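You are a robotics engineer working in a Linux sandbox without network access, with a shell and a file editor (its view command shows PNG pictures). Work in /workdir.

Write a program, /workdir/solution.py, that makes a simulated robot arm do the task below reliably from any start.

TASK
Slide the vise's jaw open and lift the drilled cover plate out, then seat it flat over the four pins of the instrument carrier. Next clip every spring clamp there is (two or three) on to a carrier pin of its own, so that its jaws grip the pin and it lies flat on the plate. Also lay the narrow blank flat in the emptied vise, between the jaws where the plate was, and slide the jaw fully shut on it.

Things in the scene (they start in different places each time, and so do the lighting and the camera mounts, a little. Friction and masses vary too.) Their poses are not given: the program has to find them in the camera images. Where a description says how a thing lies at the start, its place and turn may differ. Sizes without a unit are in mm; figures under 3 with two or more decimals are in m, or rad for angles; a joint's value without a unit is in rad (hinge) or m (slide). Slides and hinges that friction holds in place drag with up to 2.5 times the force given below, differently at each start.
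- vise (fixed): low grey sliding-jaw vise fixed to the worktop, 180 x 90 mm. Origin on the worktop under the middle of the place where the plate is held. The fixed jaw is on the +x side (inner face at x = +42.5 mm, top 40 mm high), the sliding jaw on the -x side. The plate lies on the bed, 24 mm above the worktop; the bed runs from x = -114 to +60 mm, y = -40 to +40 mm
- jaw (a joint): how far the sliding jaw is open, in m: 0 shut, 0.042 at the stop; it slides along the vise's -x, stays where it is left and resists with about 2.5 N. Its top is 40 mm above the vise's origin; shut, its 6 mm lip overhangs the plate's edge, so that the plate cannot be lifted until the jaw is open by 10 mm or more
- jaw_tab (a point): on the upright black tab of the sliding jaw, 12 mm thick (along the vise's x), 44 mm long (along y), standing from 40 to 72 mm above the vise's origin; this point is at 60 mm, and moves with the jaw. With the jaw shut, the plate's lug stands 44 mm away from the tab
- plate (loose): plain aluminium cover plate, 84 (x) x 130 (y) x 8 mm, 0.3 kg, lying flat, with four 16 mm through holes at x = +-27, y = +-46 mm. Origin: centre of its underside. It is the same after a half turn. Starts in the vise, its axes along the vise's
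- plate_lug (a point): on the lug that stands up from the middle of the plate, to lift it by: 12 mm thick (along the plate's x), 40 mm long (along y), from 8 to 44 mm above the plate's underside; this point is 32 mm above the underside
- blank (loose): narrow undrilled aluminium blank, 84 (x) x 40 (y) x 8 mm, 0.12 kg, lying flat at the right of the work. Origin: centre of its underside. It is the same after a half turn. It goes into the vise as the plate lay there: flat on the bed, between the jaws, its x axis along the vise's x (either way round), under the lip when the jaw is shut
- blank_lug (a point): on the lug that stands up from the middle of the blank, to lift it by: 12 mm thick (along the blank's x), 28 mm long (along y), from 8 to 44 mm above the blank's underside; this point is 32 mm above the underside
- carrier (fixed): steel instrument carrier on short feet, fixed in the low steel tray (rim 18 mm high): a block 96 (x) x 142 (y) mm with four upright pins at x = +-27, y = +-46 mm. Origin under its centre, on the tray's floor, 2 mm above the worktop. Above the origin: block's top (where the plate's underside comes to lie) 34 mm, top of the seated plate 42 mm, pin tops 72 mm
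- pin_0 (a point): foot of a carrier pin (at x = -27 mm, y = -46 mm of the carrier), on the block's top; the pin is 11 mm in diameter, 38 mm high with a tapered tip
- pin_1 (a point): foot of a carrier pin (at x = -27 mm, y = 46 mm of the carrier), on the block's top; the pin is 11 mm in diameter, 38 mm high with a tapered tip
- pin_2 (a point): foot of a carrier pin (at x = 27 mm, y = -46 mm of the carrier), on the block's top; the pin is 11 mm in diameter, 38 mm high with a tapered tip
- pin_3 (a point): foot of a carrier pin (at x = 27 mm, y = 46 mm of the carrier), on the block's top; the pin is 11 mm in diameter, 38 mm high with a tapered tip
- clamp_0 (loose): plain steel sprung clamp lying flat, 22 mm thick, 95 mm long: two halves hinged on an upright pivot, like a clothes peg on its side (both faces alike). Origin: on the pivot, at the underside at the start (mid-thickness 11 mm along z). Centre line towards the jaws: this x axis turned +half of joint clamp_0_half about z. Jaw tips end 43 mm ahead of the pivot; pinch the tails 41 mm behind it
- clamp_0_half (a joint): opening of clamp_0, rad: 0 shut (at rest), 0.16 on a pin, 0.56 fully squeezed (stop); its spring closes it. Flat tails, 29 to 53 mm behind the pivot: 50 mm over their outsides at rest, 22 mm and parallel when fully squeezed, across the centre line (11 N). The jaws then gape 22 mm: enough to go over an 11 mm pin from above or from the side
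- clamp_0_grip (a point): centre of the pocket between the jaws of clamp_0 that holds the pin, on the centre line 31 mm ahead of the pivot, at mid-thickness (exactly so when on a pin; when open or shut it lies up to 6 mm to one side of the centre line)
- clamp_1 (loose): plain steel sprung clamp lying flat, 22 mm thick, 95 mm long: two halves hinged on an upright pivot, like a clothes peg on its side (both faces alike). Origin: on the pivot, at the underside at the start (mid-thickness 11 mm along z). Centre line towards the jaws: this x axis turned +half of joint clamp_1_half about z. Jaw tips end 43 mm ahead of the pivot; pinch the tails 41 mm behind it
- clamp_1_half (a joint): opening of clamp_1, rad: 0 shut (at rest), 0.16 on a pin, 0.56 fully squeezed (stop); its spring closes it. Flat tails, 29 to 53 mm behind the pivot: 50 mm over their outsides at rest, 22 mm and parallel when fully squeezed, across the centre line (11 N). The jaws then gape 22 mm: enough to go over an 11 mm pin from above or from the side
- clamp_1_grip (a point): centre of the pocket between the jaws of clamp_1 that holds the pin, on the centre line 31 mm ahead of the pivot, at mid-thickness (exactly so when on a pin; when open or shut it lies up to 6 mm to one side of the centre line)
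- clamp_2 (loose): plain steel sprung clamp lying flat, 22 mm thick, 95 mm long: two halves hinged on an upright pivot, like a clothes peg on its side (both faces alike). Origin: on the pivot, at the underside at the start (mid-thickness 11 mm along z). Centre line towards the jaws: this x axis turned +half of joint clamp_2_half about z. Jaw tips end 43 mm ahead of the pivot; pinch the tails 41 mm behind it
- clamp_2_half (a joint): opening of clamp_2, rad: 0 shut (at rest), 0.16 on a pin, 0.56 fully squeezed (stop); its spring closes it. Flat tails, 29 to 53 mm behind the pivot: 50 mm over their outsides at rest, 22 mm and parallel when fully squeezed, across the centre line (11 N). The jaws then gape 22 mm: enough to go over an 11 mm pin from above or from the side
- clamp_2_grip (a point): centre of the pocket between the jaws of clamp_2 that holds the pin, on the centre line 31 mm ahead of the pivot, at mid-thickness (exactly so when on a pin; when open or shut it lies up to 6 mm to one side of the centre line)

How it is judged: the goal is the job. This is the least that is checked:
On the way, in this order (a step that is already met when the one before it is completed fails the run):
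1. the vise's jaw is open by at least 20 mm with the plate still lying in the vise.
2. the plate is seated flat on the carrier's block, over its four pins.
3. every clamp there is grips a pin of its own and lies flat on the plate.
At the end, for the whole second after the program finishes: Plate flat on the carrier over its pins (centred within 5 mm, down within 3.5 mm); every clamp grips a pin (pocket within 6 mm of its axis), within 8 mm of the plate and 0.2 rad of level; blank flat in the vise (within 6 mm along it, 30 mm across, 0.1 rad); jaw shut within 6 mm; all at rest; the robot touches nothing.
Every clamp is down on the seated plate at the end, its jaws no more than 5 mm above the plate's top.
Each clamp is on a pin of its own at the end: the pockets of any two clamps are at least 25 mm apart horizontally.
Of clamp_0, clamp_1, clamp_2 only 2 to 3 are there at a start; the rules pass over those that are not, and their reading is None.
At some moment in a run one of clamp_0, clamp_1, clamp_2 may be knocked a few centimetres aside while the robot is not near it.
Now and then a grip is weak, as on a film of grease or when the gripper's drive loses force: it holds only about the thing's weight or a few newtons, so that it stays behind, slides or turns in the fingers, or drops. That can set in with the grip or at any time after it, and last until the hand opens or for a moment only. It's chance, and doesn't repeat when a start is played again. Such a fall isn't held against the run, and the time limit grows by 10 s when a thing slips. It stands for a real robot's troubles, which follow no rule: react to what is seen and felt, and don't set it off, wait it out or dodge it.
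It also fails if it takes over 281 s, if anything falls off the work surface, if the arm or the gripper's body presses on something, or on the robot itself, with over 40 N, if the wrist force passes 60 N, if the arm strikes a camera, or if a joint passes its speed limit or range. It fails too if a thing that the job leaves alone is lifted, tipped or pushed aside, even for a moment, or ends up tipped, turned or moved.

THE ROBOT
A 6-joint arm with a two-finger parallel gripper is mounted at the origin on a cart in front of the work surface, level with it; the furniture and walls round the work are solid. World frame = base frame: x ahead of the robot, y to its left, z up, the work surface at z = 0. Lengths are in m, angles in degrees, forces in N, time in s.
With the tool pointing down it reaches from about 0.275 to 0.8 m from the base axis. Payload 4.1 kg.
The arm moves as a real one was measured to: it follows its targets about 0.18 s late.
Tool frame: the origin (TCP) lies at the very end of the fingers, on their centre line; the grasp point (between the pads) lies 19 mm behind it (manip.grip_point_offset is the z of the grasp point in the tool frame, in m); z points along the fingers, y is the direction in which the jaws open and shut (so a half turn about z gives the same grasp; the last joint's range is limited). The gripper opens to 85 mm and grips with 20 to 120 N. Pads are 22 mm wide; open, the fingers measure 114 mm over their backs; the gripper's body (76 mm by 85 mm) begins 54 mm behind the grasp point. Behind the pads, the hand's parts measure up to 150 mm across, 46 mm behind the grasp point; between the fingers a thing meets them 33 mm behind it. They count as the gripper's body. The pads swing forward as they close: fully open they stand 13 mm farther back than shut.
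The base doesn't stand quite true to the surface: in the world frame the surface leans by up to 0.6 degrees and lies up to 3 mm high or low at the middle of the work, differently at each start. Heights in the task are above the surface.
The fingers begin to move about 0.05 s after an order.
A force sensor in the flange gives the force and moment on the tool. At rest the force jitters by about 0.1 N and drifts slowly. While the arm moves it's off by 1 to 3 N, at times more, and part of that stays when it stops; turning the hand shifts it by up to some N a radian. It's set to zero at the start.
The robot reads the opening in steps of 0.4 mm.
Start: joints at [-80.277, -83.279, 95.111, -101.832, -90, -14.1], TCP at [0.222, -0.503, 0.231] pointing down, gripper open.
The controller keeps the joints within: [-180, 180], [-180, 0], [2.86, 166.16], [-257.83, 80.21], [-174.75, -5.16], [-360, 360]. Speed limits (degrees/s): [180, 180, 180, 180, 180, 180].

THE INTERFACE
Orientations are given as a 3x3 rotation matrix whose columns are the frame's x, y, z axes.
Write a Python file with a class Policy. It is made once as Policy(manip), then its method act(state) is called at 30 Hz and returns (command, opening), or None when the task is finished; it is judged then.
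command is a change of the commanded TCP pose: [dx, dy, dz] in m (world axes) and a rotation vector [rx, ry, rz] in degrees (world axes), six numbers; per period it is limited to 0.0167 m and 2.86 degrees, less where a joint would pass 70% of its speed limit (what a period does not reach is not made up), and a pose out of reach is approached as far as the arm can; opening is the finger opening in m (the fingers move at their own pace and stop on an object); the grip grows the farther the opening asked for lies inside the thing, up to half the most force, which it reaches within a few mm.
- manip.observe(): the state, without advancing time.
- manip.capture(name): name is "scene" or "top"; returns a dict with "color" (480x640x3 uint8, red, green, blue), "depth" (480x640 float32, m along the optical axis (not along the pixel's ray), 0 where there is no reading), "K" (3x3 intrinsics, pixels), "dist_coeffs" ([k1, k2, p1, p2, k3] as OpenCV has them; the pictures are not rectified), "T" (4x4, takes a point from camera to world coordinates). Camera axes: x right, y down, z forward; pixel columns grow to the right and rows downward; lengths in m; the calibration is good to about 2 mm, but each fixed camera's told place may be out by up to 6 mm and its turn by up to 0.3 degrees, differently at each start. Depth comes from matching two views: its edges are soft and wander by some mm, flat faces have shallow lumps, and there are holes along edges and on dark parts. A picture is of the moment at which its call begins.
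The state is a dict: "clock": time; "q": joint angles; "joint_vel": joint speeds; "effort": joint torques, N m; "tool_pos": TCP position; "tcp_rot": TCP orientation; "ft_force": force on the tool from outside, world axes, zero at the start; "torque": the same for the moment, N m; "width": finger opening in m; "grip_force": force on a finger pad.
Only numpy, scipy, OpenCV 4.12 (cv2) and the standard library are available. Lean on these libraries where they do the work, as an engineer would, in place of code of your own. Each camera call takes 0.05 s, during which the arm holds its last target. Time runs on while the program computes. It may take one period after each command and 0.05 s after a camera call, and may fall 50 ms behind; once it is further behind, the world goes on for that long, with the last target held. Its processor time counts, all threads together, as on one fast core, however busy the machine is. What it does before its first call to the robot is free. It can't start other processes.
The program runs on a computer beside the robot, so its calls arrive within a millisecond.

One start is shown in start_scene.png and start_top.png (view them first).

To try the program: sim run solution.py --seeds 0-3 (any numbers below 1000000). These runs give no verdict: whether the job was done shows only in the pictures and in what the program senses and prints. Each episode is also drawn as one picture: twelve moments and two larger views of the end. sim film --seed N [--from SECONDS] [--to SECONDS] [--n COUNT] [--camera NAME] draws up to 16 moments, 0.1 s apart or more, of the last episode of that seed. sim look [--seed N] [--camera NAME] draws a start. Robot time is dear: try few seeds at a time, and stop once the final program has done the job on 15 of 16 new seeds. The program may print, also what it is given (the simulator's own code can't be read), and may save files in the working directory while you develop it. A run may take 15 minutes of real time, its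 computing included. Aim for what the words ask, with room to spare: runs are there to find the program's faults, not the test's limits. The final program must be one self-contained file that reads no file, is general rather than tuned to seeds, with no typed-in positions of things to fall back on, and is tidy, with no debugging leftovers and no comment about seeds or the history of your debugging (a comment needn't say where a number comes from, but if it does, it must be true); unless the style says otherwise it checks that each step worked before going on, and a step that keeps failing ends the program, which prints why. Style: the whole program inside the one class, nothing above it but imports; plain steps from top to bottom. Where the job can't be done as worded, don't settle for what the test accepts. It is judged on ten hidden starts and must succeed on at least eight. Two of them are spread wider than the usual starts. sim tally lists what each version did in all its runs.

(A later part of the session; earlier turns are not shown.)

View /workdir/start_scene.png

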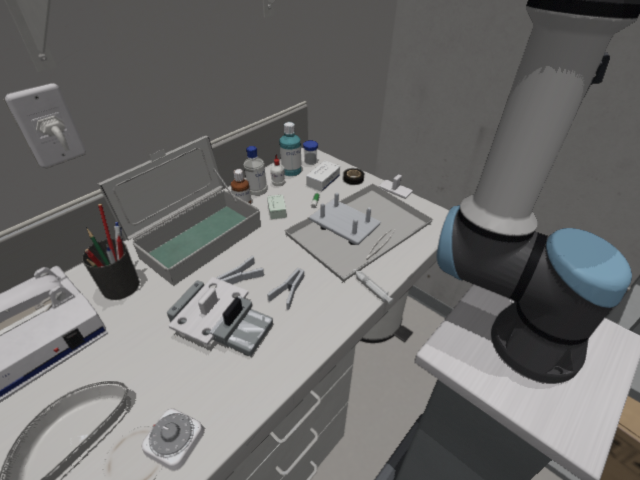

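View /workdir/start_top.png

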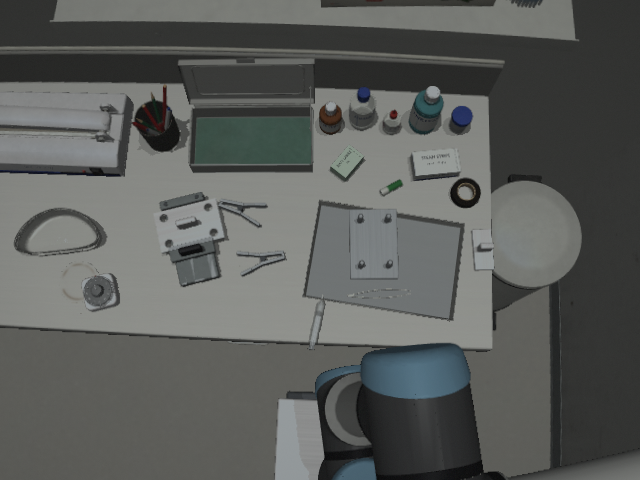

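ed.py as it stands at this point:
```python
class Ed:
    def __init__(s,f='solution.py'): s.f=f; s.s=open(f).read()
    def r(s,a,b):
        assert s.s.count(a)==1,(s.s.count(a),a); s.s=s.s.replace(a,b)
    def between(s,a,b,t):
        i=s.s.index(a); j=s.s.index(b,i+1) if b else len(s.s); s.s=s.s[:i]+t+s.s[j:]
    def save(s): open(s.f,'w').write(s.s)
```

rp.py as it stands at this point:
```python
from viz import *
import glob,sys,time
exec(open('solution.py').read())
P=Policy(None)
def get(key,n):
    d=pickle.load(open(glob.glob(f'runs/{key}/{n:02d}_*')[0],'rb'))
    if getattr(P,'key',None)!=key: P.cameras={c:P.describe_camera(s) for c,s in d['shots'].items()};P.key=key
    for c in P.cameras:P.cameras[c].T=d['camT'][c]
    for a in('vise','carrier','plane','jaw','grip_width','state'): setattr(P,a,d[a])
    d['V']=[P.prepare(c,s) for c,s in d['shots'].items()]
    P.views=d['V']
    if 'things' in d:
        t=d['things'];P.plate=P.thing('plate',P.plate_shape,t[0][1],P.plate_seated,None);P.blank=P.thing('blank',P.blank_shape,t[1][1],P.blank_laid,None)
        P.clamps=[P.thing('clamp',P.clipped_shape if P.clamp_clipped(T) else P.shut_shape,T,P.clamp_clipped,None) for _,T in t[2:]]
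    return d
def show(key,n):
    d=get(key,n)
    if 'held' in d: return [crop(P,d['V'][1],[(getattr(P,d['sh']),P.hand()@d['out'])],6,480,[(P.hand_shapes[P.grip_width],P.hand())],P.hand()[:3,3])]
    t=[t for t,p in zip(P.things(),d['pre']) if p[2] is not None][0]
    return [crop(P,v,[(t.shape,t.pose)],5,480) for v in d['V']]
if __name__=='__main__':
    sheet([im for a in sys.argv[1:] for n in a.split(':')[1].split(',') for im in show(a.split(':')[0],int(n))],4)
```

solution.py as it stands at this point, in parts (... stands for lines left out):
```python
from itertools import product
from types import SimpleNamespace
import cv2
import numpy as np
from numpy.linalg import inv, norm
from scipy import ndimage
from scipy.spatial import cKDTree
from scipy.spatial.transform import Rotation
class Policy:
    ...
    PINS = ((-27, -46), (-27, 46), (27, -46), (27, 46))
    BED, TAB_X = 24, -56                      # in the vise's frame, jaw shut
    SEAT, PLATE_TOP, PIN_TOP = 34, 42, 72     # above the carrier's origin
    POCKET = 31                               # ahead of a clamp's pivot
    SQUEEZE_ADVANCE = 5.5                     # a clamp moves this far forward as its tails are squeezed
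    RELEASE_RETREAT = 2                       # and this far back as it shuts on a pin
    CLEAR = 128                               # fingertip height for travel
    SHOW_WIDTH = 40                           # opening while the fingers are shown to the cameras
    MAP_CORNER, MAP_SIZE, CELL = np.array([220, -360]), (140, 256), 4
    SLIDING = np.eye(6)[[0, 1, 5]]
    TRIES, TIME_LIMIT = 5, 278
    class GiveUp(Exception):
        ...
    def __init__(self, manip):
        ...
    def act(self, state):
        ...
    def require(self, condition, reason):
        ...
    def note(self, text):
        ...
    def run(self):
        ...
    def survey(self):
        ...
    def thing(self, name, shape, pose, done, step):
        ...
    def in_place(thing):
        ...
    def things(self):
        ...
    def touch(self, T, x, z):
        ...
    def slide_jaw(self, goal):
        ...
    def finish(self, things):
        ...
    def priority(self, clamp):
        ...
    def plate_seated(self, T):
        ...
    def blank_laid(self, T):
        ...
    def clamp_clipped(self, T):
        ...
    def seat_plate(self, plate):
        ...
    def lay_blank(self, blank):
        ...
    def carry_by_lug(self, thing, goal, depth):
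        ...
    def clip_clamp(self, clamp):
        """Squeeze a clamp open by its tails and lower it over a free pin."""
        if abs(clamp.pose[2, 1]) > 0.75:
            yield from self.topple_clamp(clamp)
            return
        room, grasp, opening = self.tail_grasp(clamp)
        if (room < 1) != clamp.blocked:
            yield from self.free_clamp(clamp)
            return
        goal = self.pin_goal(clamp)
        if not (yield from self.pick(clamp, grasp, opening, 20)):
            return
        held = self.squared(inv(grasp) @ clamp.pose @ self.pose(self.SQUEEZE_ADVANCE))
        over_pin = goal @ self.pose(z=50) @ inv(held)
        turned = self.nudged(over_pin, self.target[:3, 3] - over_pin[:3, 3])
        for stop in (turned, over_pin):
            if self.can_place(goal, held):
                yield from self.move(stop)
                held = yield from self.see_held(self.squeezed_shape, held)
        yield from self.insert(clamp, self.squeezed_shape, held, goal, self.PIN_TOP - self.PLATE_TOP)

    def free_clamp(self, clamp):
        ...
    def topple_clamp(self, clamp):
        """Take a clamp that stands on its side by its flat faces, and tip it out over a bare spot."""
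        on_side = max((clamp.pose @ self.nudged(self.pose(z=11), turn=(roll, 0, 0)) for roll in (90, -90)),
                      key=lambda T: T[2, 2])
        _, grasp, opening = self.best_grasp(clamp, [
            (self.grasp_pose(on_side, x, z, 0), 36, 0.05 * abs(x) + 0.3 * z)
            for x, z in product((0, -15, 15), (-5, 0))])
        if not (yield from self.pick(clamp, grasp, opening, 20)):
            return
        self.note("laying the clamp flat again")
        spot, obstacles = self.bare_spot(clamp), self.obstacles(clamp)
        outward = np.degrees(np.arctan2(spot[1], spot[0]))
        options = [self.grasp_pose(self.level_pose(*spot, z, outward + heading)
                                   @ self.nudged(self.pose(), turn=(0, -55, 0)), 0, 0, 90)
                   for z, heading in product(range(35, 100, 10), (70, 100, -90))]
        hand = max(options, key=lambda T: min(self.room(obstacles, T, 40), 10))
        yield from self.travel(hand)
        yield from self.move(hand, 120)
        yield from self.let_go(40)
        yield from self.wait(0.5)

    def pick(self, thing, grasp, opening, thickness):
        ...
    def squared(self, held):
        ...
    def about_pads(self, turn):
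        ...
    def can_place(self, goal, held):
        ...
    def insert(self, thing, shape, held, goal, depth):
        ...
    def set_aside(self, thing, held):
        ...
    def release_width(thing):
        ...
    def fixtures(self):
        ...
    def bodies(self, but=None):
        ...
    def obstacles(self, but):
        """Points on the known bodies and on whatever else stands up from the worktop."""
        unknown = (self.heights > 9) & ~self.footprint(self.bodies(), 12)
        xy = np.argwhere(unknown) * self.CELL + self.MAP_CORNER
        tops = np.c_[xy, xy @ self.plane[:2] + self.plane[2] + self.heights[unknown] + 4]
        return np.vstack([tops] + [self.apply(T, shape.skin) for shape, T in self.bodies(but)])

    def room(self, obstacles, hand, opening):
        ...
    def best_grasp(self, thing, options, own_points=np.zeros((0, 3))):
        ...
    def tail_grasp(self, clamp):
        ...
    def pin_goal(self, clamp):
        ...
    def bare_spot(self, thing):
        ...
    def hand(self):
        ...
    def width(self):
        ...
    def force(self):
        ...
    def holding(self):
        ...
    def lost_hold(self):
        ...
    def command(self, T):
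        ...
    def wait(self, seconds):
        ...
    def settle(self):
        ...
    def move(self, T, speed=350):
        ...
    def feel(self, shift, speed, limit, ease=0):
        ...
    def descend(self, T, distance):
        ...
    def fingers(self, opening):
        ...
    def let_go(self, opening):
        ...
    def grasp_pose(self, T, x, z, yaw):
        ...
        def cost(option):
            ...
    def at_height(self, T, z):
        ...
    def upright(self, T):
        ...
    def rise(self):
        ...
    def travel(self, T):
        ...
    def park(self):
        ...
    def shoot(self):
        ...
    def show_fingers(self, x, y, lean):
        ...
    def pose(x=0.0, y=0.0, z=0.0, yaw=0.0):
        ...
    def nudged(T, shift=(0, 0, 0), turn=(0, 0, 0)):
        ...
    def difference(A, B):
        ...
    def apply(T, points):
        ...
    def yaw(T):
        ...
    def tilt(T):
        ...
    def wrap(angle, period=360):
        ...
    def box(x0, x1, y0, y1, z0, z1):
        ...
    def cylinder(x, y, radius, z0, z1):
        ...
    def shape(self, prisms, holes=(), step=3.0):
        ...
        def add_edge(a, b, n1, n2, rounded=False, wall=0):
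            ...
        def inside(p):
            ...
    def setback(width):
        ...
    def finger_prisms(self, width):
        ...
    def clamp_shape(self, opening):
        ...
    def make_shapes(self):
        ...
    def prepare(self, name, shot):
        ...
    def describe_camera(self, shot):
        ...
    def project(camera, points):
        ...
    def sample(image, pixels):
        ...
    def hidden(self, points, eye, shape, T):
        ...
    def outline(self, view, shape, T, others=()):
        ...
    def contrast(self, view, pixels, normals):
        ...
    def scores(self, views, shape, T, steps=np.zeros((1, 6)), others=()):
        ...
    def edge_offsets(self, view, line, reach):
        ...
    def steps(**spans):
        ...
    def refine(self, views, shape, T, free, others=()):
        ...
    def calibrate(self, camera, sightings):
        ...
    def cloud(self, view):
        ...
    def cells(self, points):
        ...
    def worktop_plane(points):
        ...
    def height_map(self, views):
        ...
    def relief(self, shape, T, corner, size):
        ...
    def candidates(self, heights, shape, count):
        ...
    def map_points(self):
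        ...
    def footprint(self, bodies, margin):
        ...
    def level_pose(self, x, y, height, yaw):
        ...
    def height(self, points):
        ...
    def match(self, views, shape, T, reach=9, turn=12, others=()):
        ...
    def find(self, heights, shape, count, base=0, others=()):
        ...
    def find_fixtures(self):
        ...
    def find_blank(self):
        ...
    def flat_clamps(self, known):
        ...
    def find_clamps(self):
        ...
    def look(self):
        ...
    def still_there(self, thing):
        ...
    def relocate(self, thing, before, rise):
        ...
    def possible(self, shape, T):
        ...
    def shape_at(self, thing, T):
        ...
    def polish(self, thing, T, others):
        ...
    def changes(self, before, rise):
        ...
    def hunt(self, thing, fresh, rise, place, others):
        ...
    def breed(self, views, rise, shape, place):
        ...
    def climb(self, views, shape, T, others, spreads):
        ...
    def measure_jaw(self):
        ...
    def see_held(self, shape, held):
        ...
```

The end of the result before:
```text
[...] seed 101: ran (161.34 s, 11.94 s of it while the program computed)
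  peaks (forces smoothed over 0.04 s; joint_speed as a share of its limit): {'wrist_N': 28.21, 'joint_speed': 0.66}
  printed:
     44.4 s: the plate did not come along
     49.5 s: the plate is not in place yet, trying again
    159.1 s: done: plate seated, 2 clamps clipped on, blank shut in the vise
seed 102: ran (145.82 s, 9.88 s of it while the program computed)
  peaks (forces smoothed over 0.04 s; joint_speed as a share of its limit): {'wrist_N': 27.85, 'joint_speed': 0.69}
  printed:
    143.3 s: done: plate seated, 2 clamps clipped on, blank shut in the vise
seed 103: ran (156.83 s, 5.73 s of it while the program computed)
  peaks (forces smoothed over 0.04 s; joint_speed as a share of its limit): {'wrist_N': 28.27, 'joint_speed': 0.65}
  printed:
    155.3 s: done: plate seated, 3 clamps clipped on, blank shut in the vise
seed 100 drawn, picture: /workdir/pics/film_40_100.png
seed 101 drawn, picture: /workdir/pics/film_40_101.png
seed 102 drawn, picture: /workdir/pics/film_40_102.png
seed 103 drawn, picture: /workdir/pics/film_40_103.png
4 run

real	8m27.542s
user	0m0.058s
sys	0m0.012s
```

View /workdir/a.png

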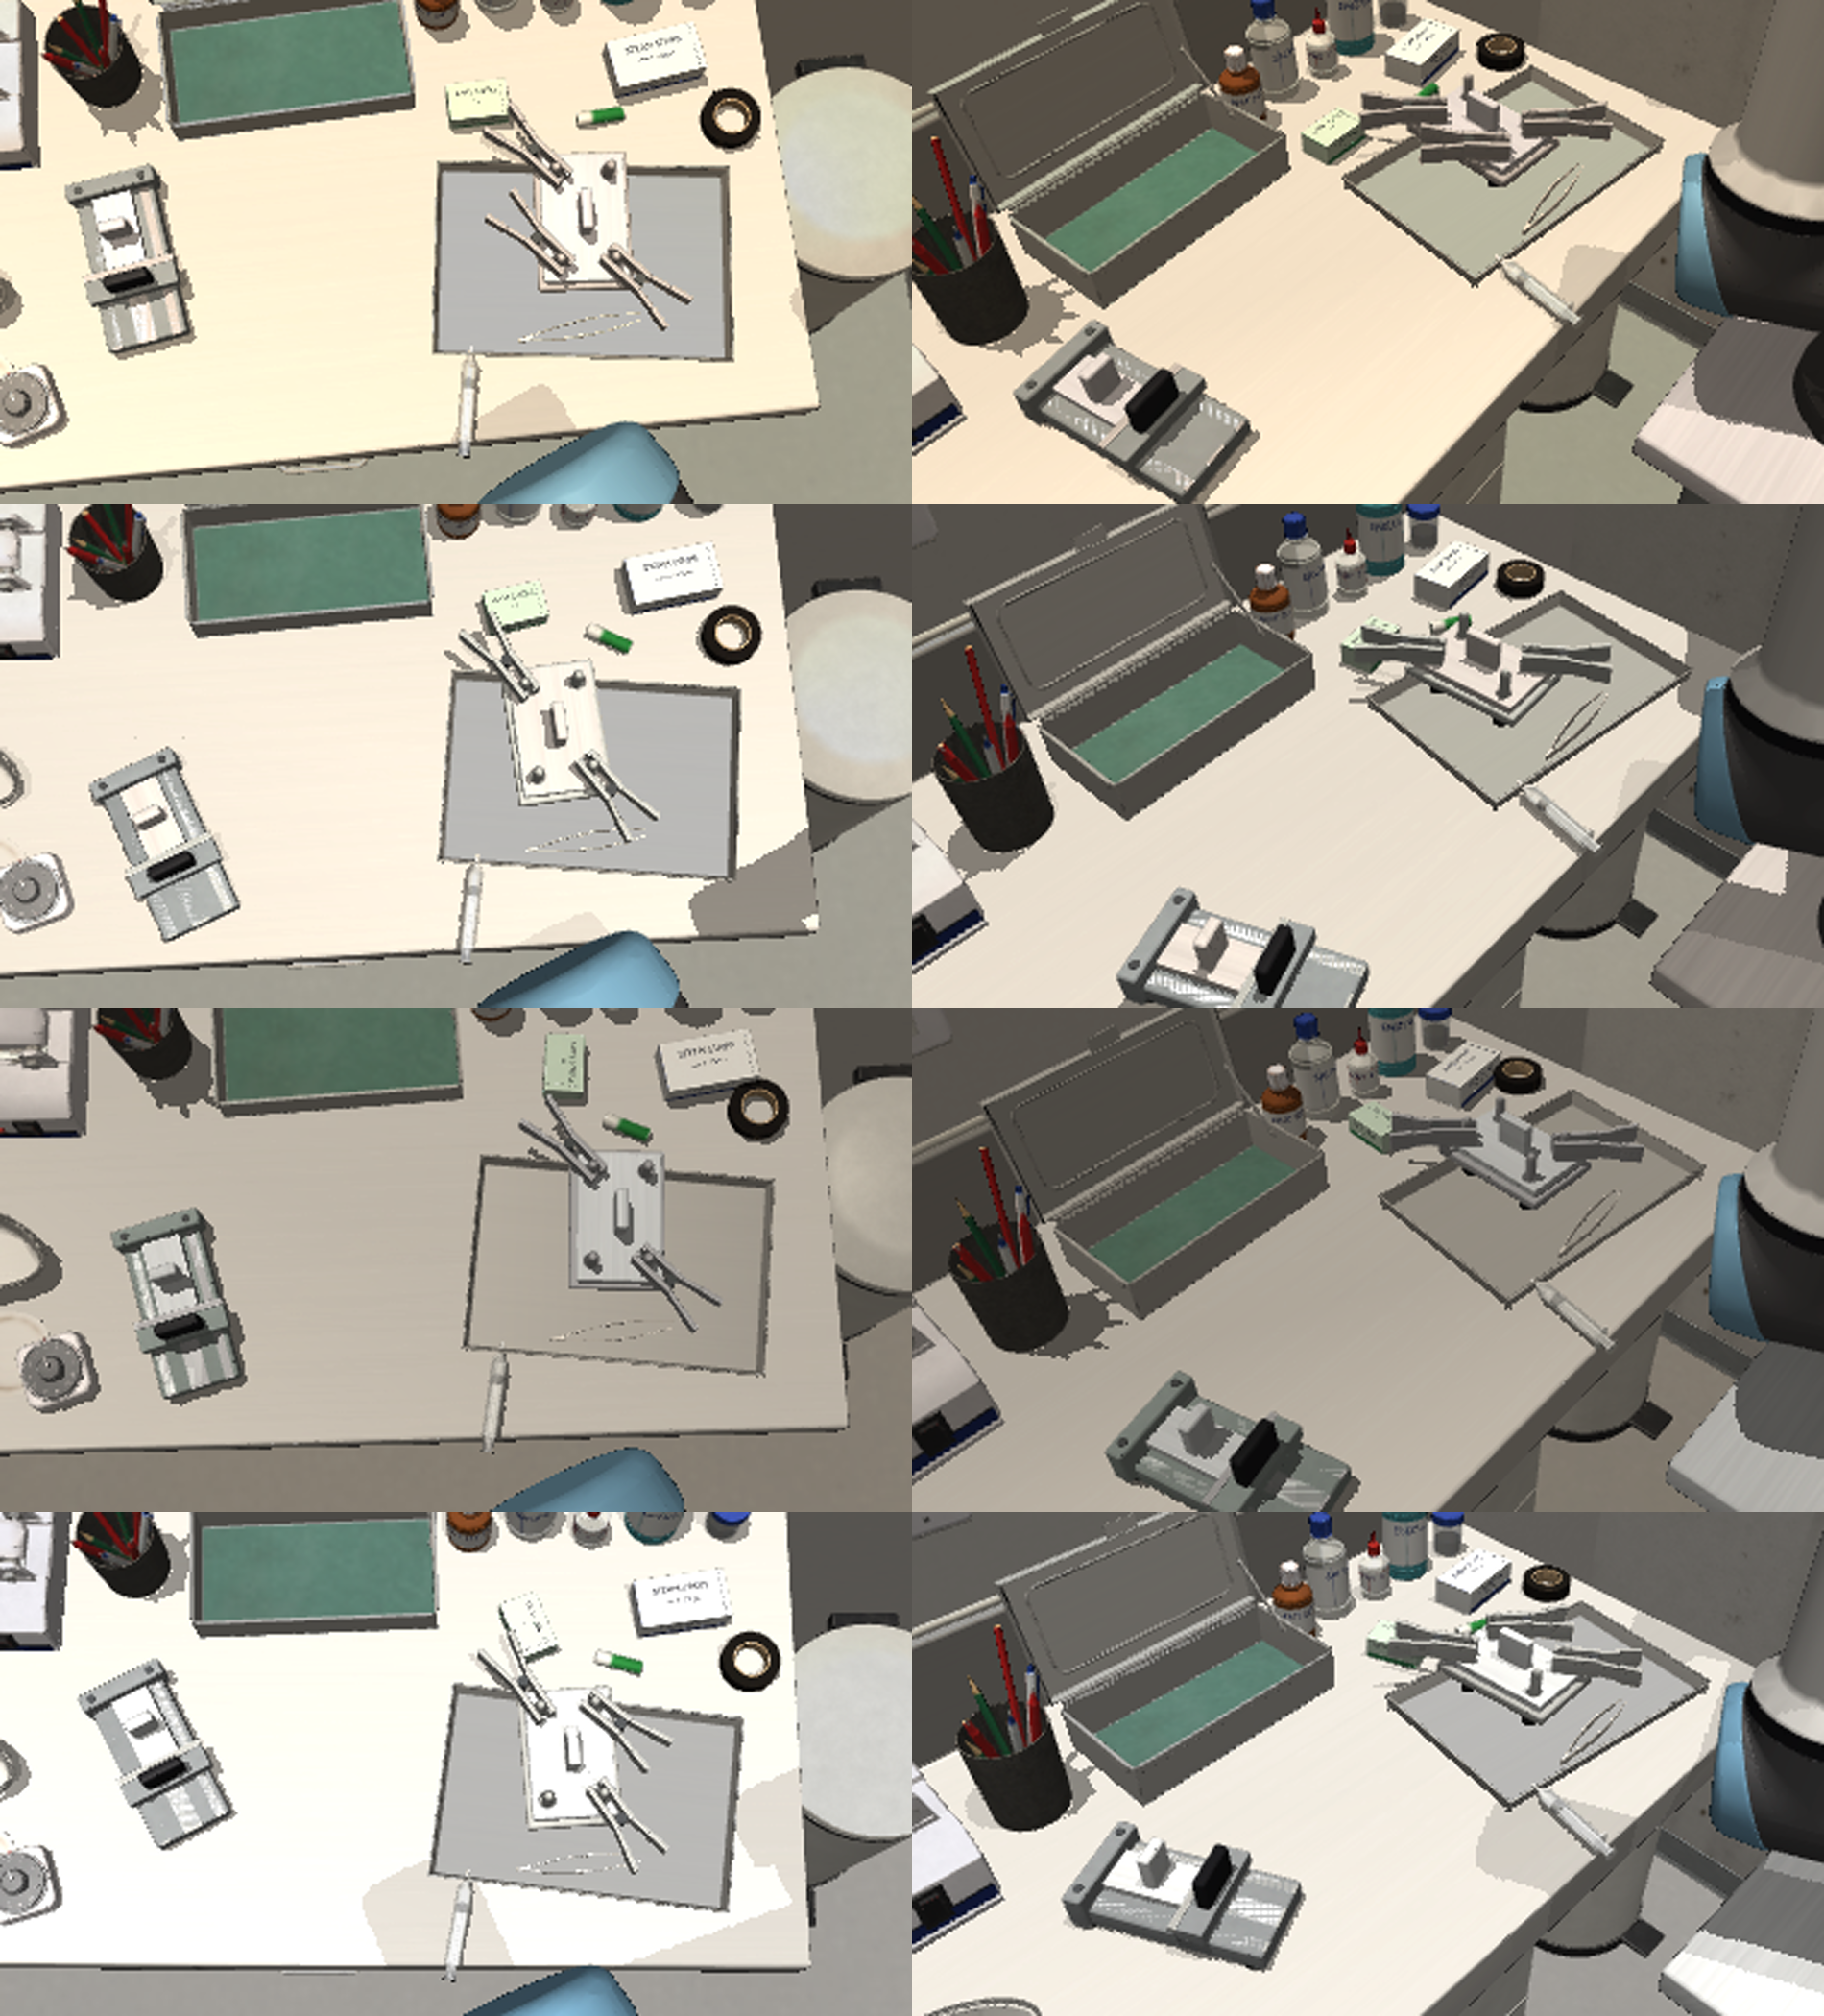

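```bash
cd /workdir; a=$(sim film --seed 3 --from 68.8 --to 70.3 --n 12 --camera scene | awk '{print $2}'); b=$(sim film --seed 100 --from 106 --to 124 --n 12 --camera scene| awk '{print $2}'); python3 -c "
import cv2,numpy as np
a,b=cv2.imread('$a'),cv2.imread('$b');print(a.shape);cv2.imwrite('a.png',cv2.resize(np.vstack([a,b]),None,fx=1900/a.shape[1],fy=1900/a.shape[1],interpolation=cv2.INTER_CUBIC))"
```

View /workdir/a.png

```text
(675, 1200, 3)
```

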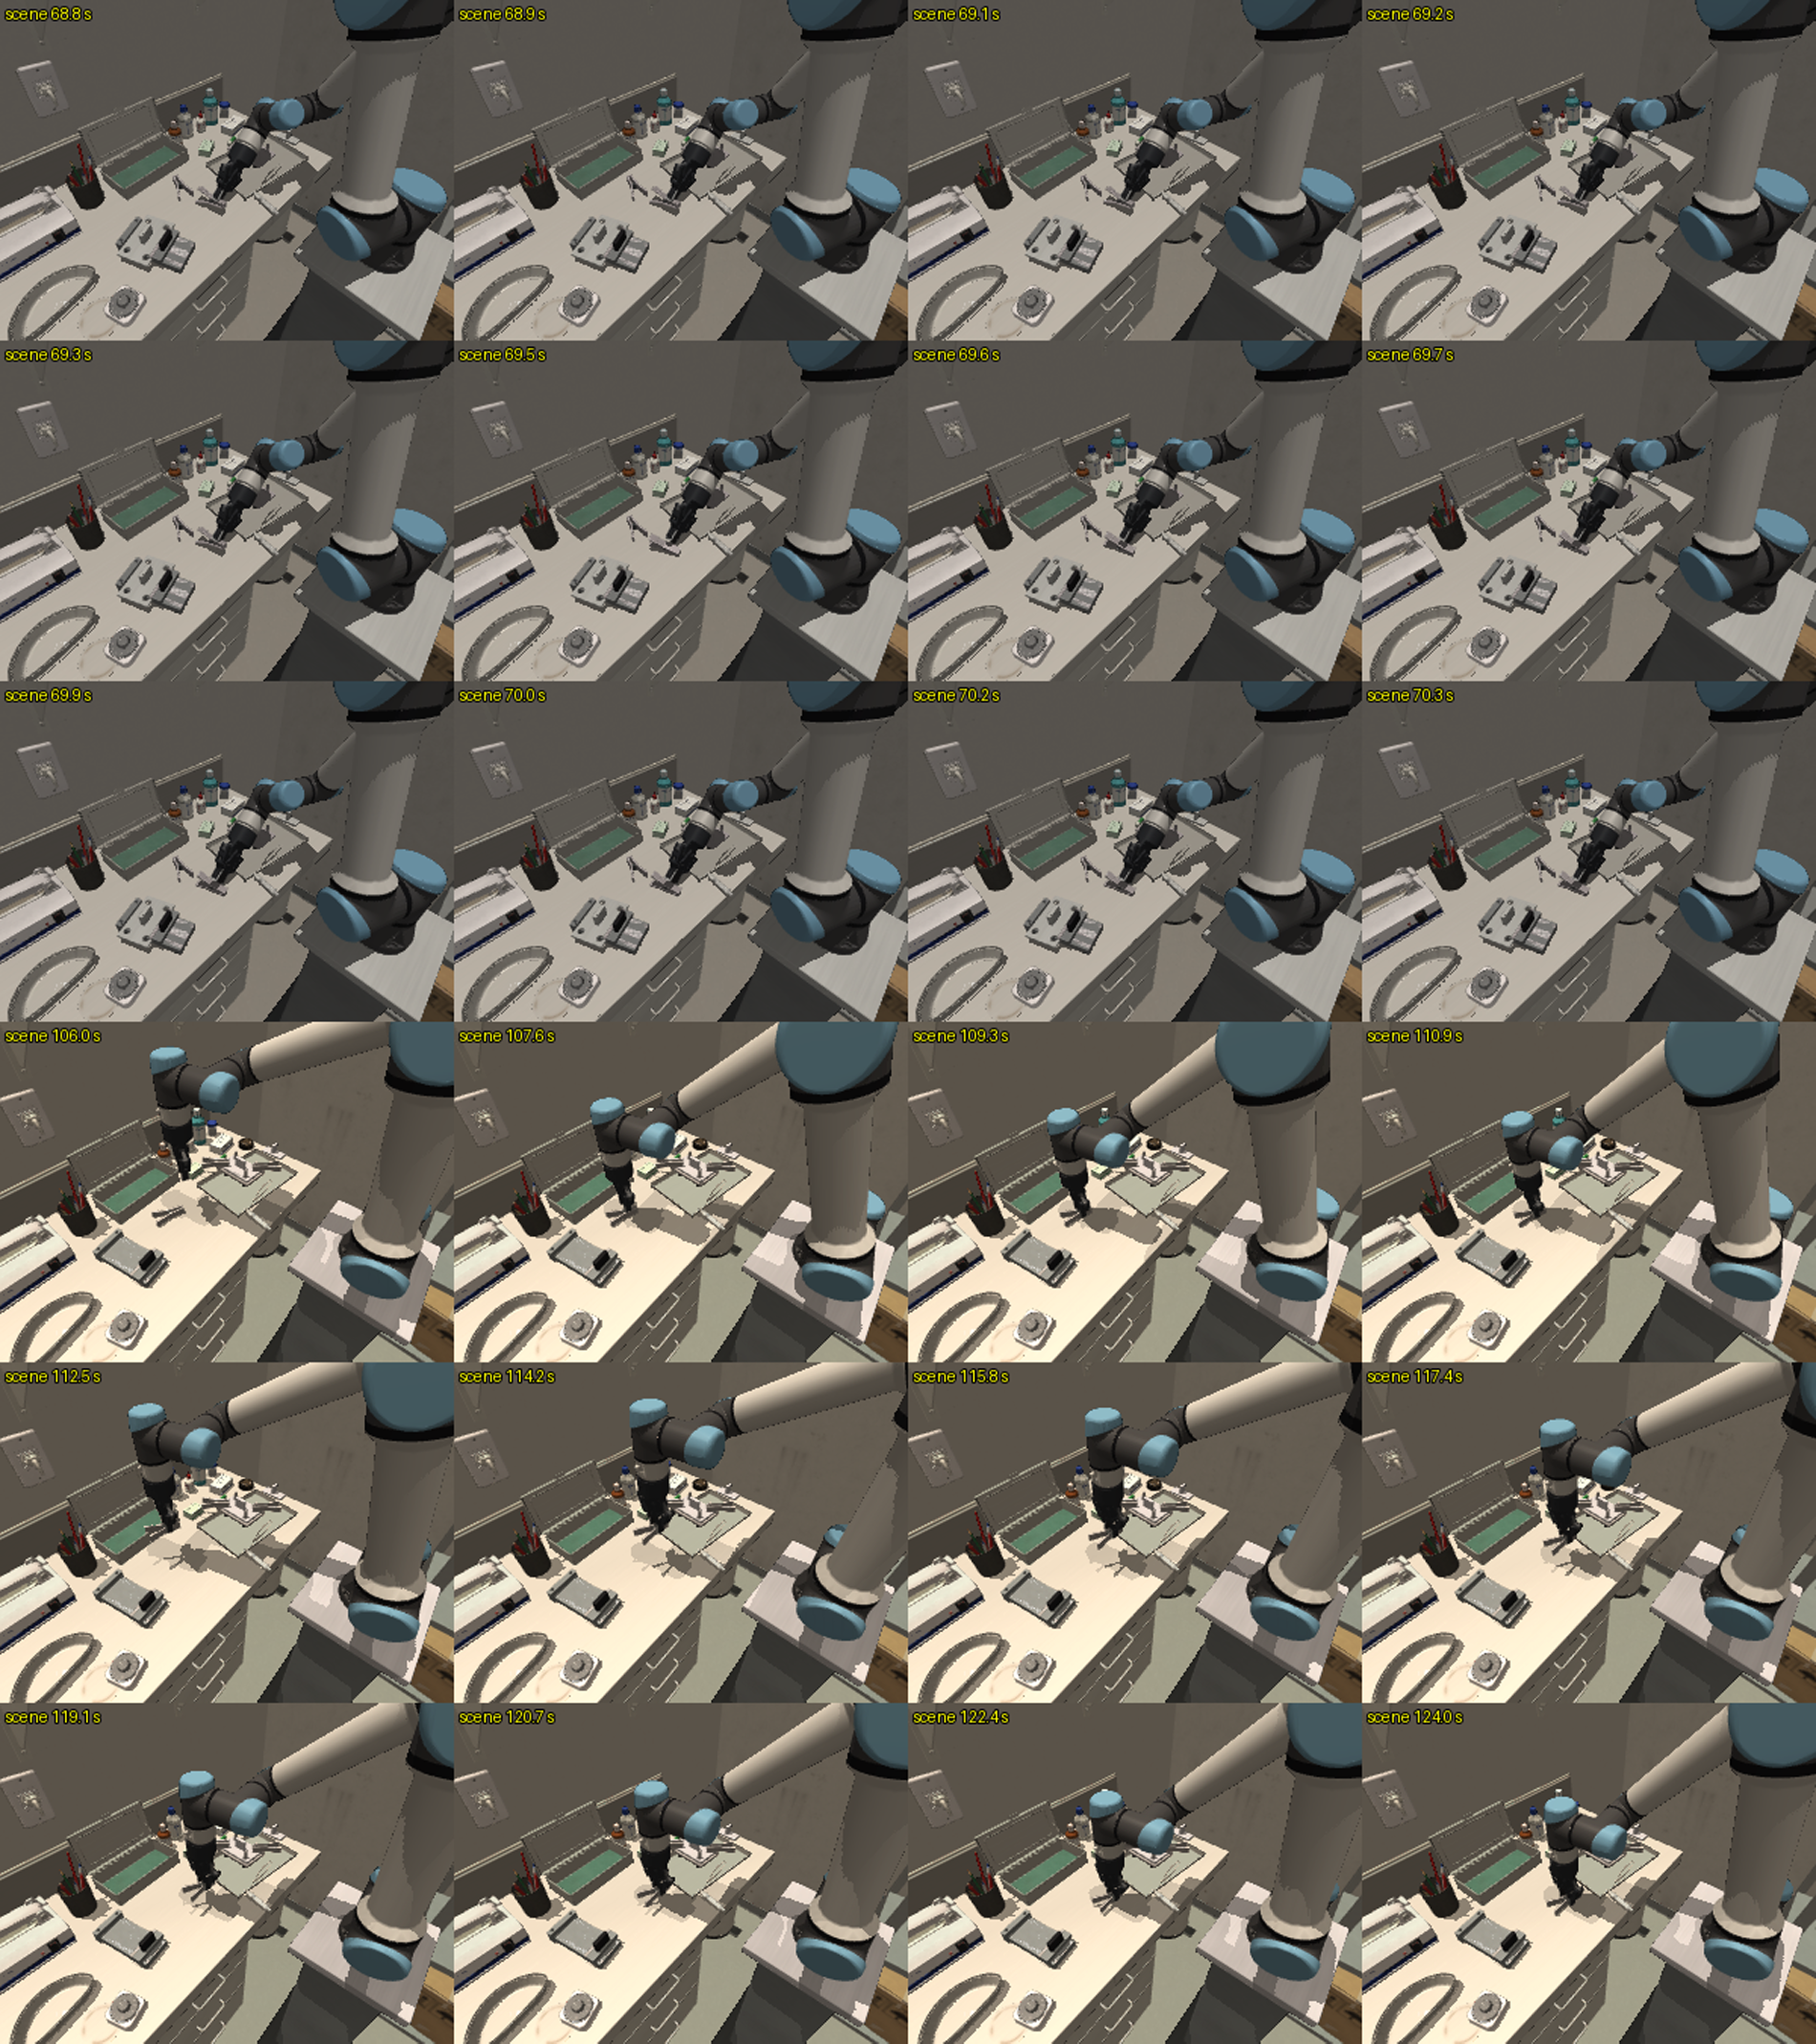

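```bash
cd /workdir; python3 - <<'E'
from ed import Ed
e=Ed()
e.r("and tip it out over a bare spot","and lean it over on a bare spot until it lies down")
e.between("        options = [self.grasp_pose(self.level_pose(*spot, z, outward","    def pick(",'''        lean = self.nudged(self.pose(), turn=(0, -50, 0))
        options = [self.grasp_pose(self.level_pose(*spot, 15, outward + heading) @ lean, 0, 0, 90)
                   for heading in (70, 100, 50, -90)]
        hand = max(options, key=lambda T: min(self.room(obstacles, T, 28), 10))
        yield from self.travel(hand)
        yield from self.move(self.nudged(hand, (0, 0, 50)), 120)
        yield from self.feel((0, 0, -52), 12, 5)
        yield from self.move(self.nudged(self.target, (0, 0, 2.5)))
        yield from self.let_go(28)
        yield from self.move(self.target @ self.pose(z=-25), 30)

''')
e.r("~self.footprint(self.bodies(), 12)","~self.footprint(self.bodies(), 20)")
e.save()
E
awk 'length>120' solution.py; cat solution.py devtail.py sidetail.py > side.py; sim run side.py --seeds 3 | grep -v FORCE
```

```text
        """Take a clamp that stands on its side by its flat faces, and lean it over on a bare spot until it lies down."""
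seed 3: ran (94.12 s, 15.88 s of it while the program computed)
  peaks (forces smoothed over 0.04 s; joint_speed as a share of its limit): {'wrist_N': 24.38, 'joint_speed': 0.43}
  printed:
    KEY 160028
     18.8 s:   touch -1.1
     24.9 s:   touch -0.1
     24.9 s: survey vise 0.66 car 0.63 plate 0.61 blank 0.59 clamp 0.67 clamp 0.65
     46.7 s:   reloc clamp [ 257.6   52.6   16.1   42.3  -91.3 -108.1] sc 0.52 done (np.True_, np.False_) [8]
     46.7 s:   reloc clamp [-3.1  5.  -0.  -0.1 -0.1 -2.8] sc 0.66 done (np.True_, np.False_) [8]
     46.7 s: tilt 81
     56.2 s: the fingers are blocked beside the clamp
     59.3 s:   reloc clamp [-0.5  4.6  0.4  1.7  1.  -6.2] sc 0.52 done (np.True_, np.False_) [9]
     59.3 s: tilt 83
     62.7 s: the clamp seems to have moved
     64.8 s:   reloc clamp [-1.6  0.2  0.2 -1.2  0.1  3.1] sc 0.49 done (np.True_, np.False_) [10]
     64.8 s: tilt 82
     76.8 s: laying the clamp flat again
     88.0 s:   reloc clamp [ 196.1    1.1  112.1  130.     7.1 -120.4] sc 0.68 done (np.True_, np.False_) [11]
     88.0 s: tilt 89
seed 3 drawn, picture: /workdir/pics/film_41_3.png
1 run
```

```bash
cd /workdir; export OPENBLAS_NUM_THREADS=1; python3 rp.py 160028:8,11; for t in 82.0 83.0 84.0 85.0; do sim film --seed 3 --from $t --to $(python3 -c "print($t+.5)") --n 2 --camera scene | awk '{print $2}'; done > fl; python3 -c "
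import cv2,numpy as np
I=[cv2.imread(f.strip()) for f in open('fl')];print(I[0].shape);r=[]
for im in I:
    h=im.shape[0];w=h*4//3
    for j in (0,1): r.append(cv2.resize(im[int(.45*h):int(.7*h),int((j+.39)*w):int((j+.58)*w)],(480,480),interpolation=cv2.INTER_CUBIC))
cv2.imwrite('a.png',np.vstack([cv2.imread('a.png'),np.hstack(r[:4]),np.hstack(r[4:])]))"; rm fl
```

View /workdir/a.png

```text
(450, 1200, 3)
```

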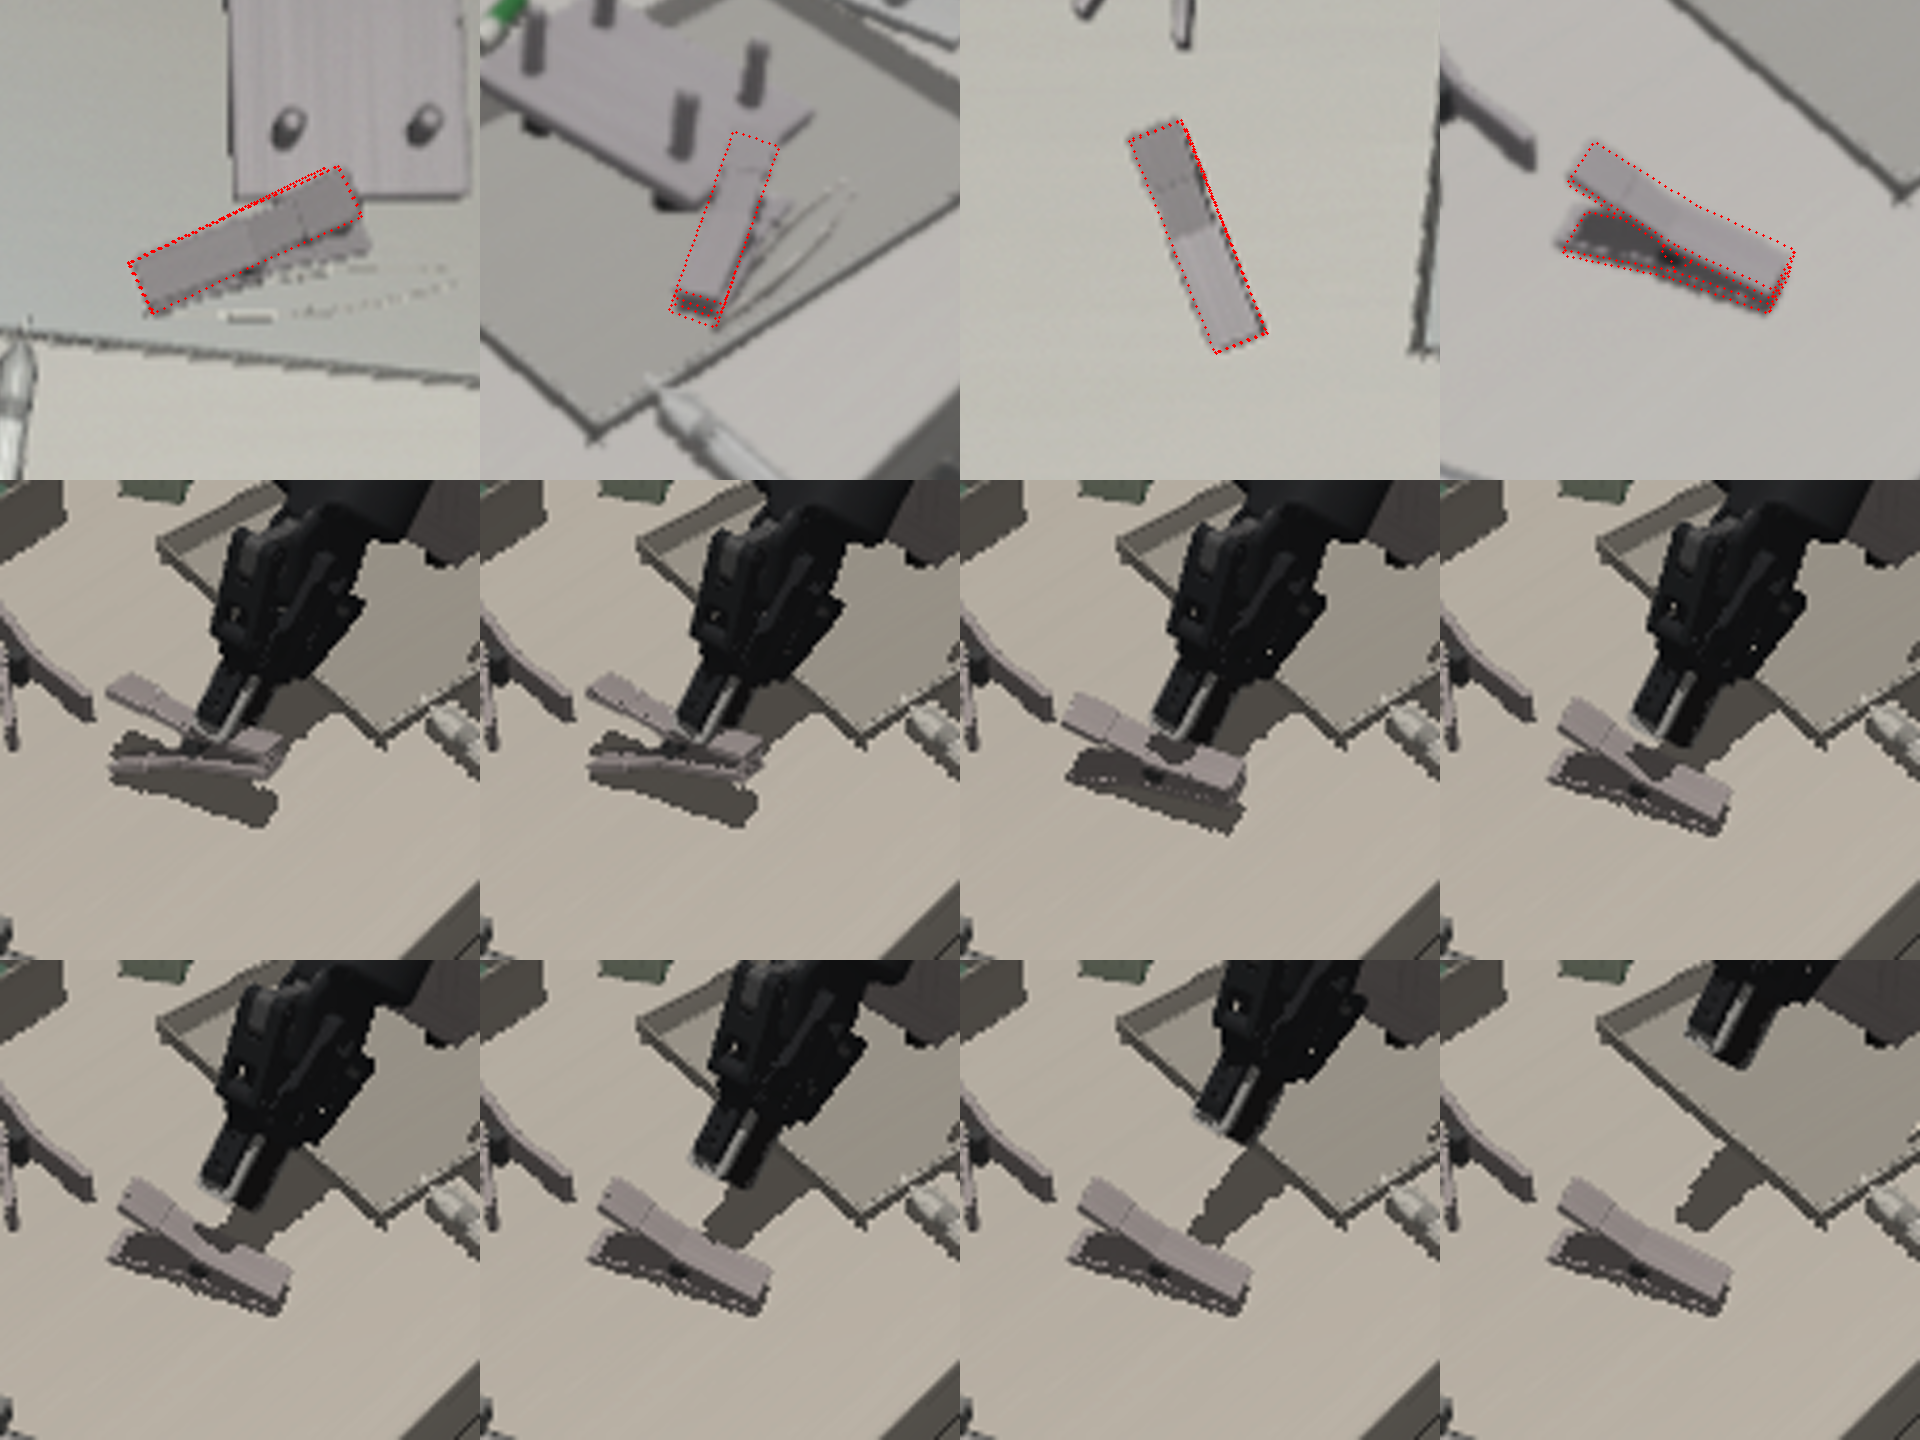

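```bash
cd /workdir; python3 - <<'E'
from ed import Ed
e=Ed()
e.between('        """Take a clamp that stands on its side',"        if not (yield from self.pick(clamp, grasp, opening, 20)):\n            return\n        self.note(\"laying",'''        """Take a clamp that stands on its side by its flat faces, and lay it over on a bare spot."""
        hub = self.pose(*self.apply(clamp.pose, (0, 0, 11)), self.yaw(clamp.pose))
        _, grasp, opening = self.best_grasp(clamp, [
            (self.grasp_pose(hub, x, z, 0), 38, 0.05 * abs(x) + 0.3 * z)
            for x, z in product((-3, -15, 15), (-8, -2))])
''')
e.r("turn=(0, -50, 0)","turn=(0, -55, 0)")
e.r("*spot, 15, outward","*spot, 20, outward"); e.r("self.feel((0, 0, -52), 12, 5)","self.feel((0, 0, -56), 12, 5)")
e.save()
e=Ed('sidetail.py'); e.r("range(3)","range(5)"); e.save()
E
awk 'length>120' solution.py; cat solution.py devtail.py sidetail.py > side.py; sim run side.py --seeds 3 | grep -v FORCE
```

```text
seed 3: ran (115.32 s, 14.88 s of it while the program computed)
  peaks (forces smoothed over 0.04 s; joint_speed as a share of its limit): {'wrist_N': 24.38, 'joint_speed': 0.43}
  printed:
    KEY 160028
     18.9 s:   touch -1.1
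     24.9 s:   touch -0.1
     24.9 s: survey vise 0.66 car 0.63 plate 0.61 blank 0.59 clamp 0.67 clamp 0.65
     46.4 s:   reloc clamp [ 257.4   52.1   20.4   42.5  -90.7 -108. ] sc 0.51 done (np.True_, np.False_) [8]
     46.4 s:   reloc clamp [-3.1  5.  -0.  -0.1 -0.1 -2.8] sc 0.66 done (np.True_, np.False_) [8]
     46.4 s: tilt 81
     52.7 s: the clamp seems to have moved
     54.8 s:   reloc clamp [-0.2  0.5 -0.1  0.4  0.   0.6] sc 0.52 done (np.True_, np.False_) [9]
     54.8 s: tilt 81
     66.1 s: the clamp did not come along
     71.8 s:   reloc clamp [-0.2  2.   1.1  0.3 -0.4 -3.5] sc 0.49 done (np.True_, np.False_) [10]
     71.8 s: tilt 81
     82.2 s: the clamp did not come along
     88.3 s:   reloc clamp [ 1.9  3.8  0.8  0.3 -0.1 -2.8] sc 0.51 done (np.True_, np.False_) [11]
     88.3 s: tilt 82
     99.9 s: laying the clamp flat again
    112.3 s:   reloc clamp [213.4  -8.1 105.6 -62.8  71.7  92.2] sc 0.68 done (np.True_, np.False_) [12]
    112.3 s: tilt 1
seed 3 drawn, picture: /workdir/pics/film_42_3.png
1 run
```

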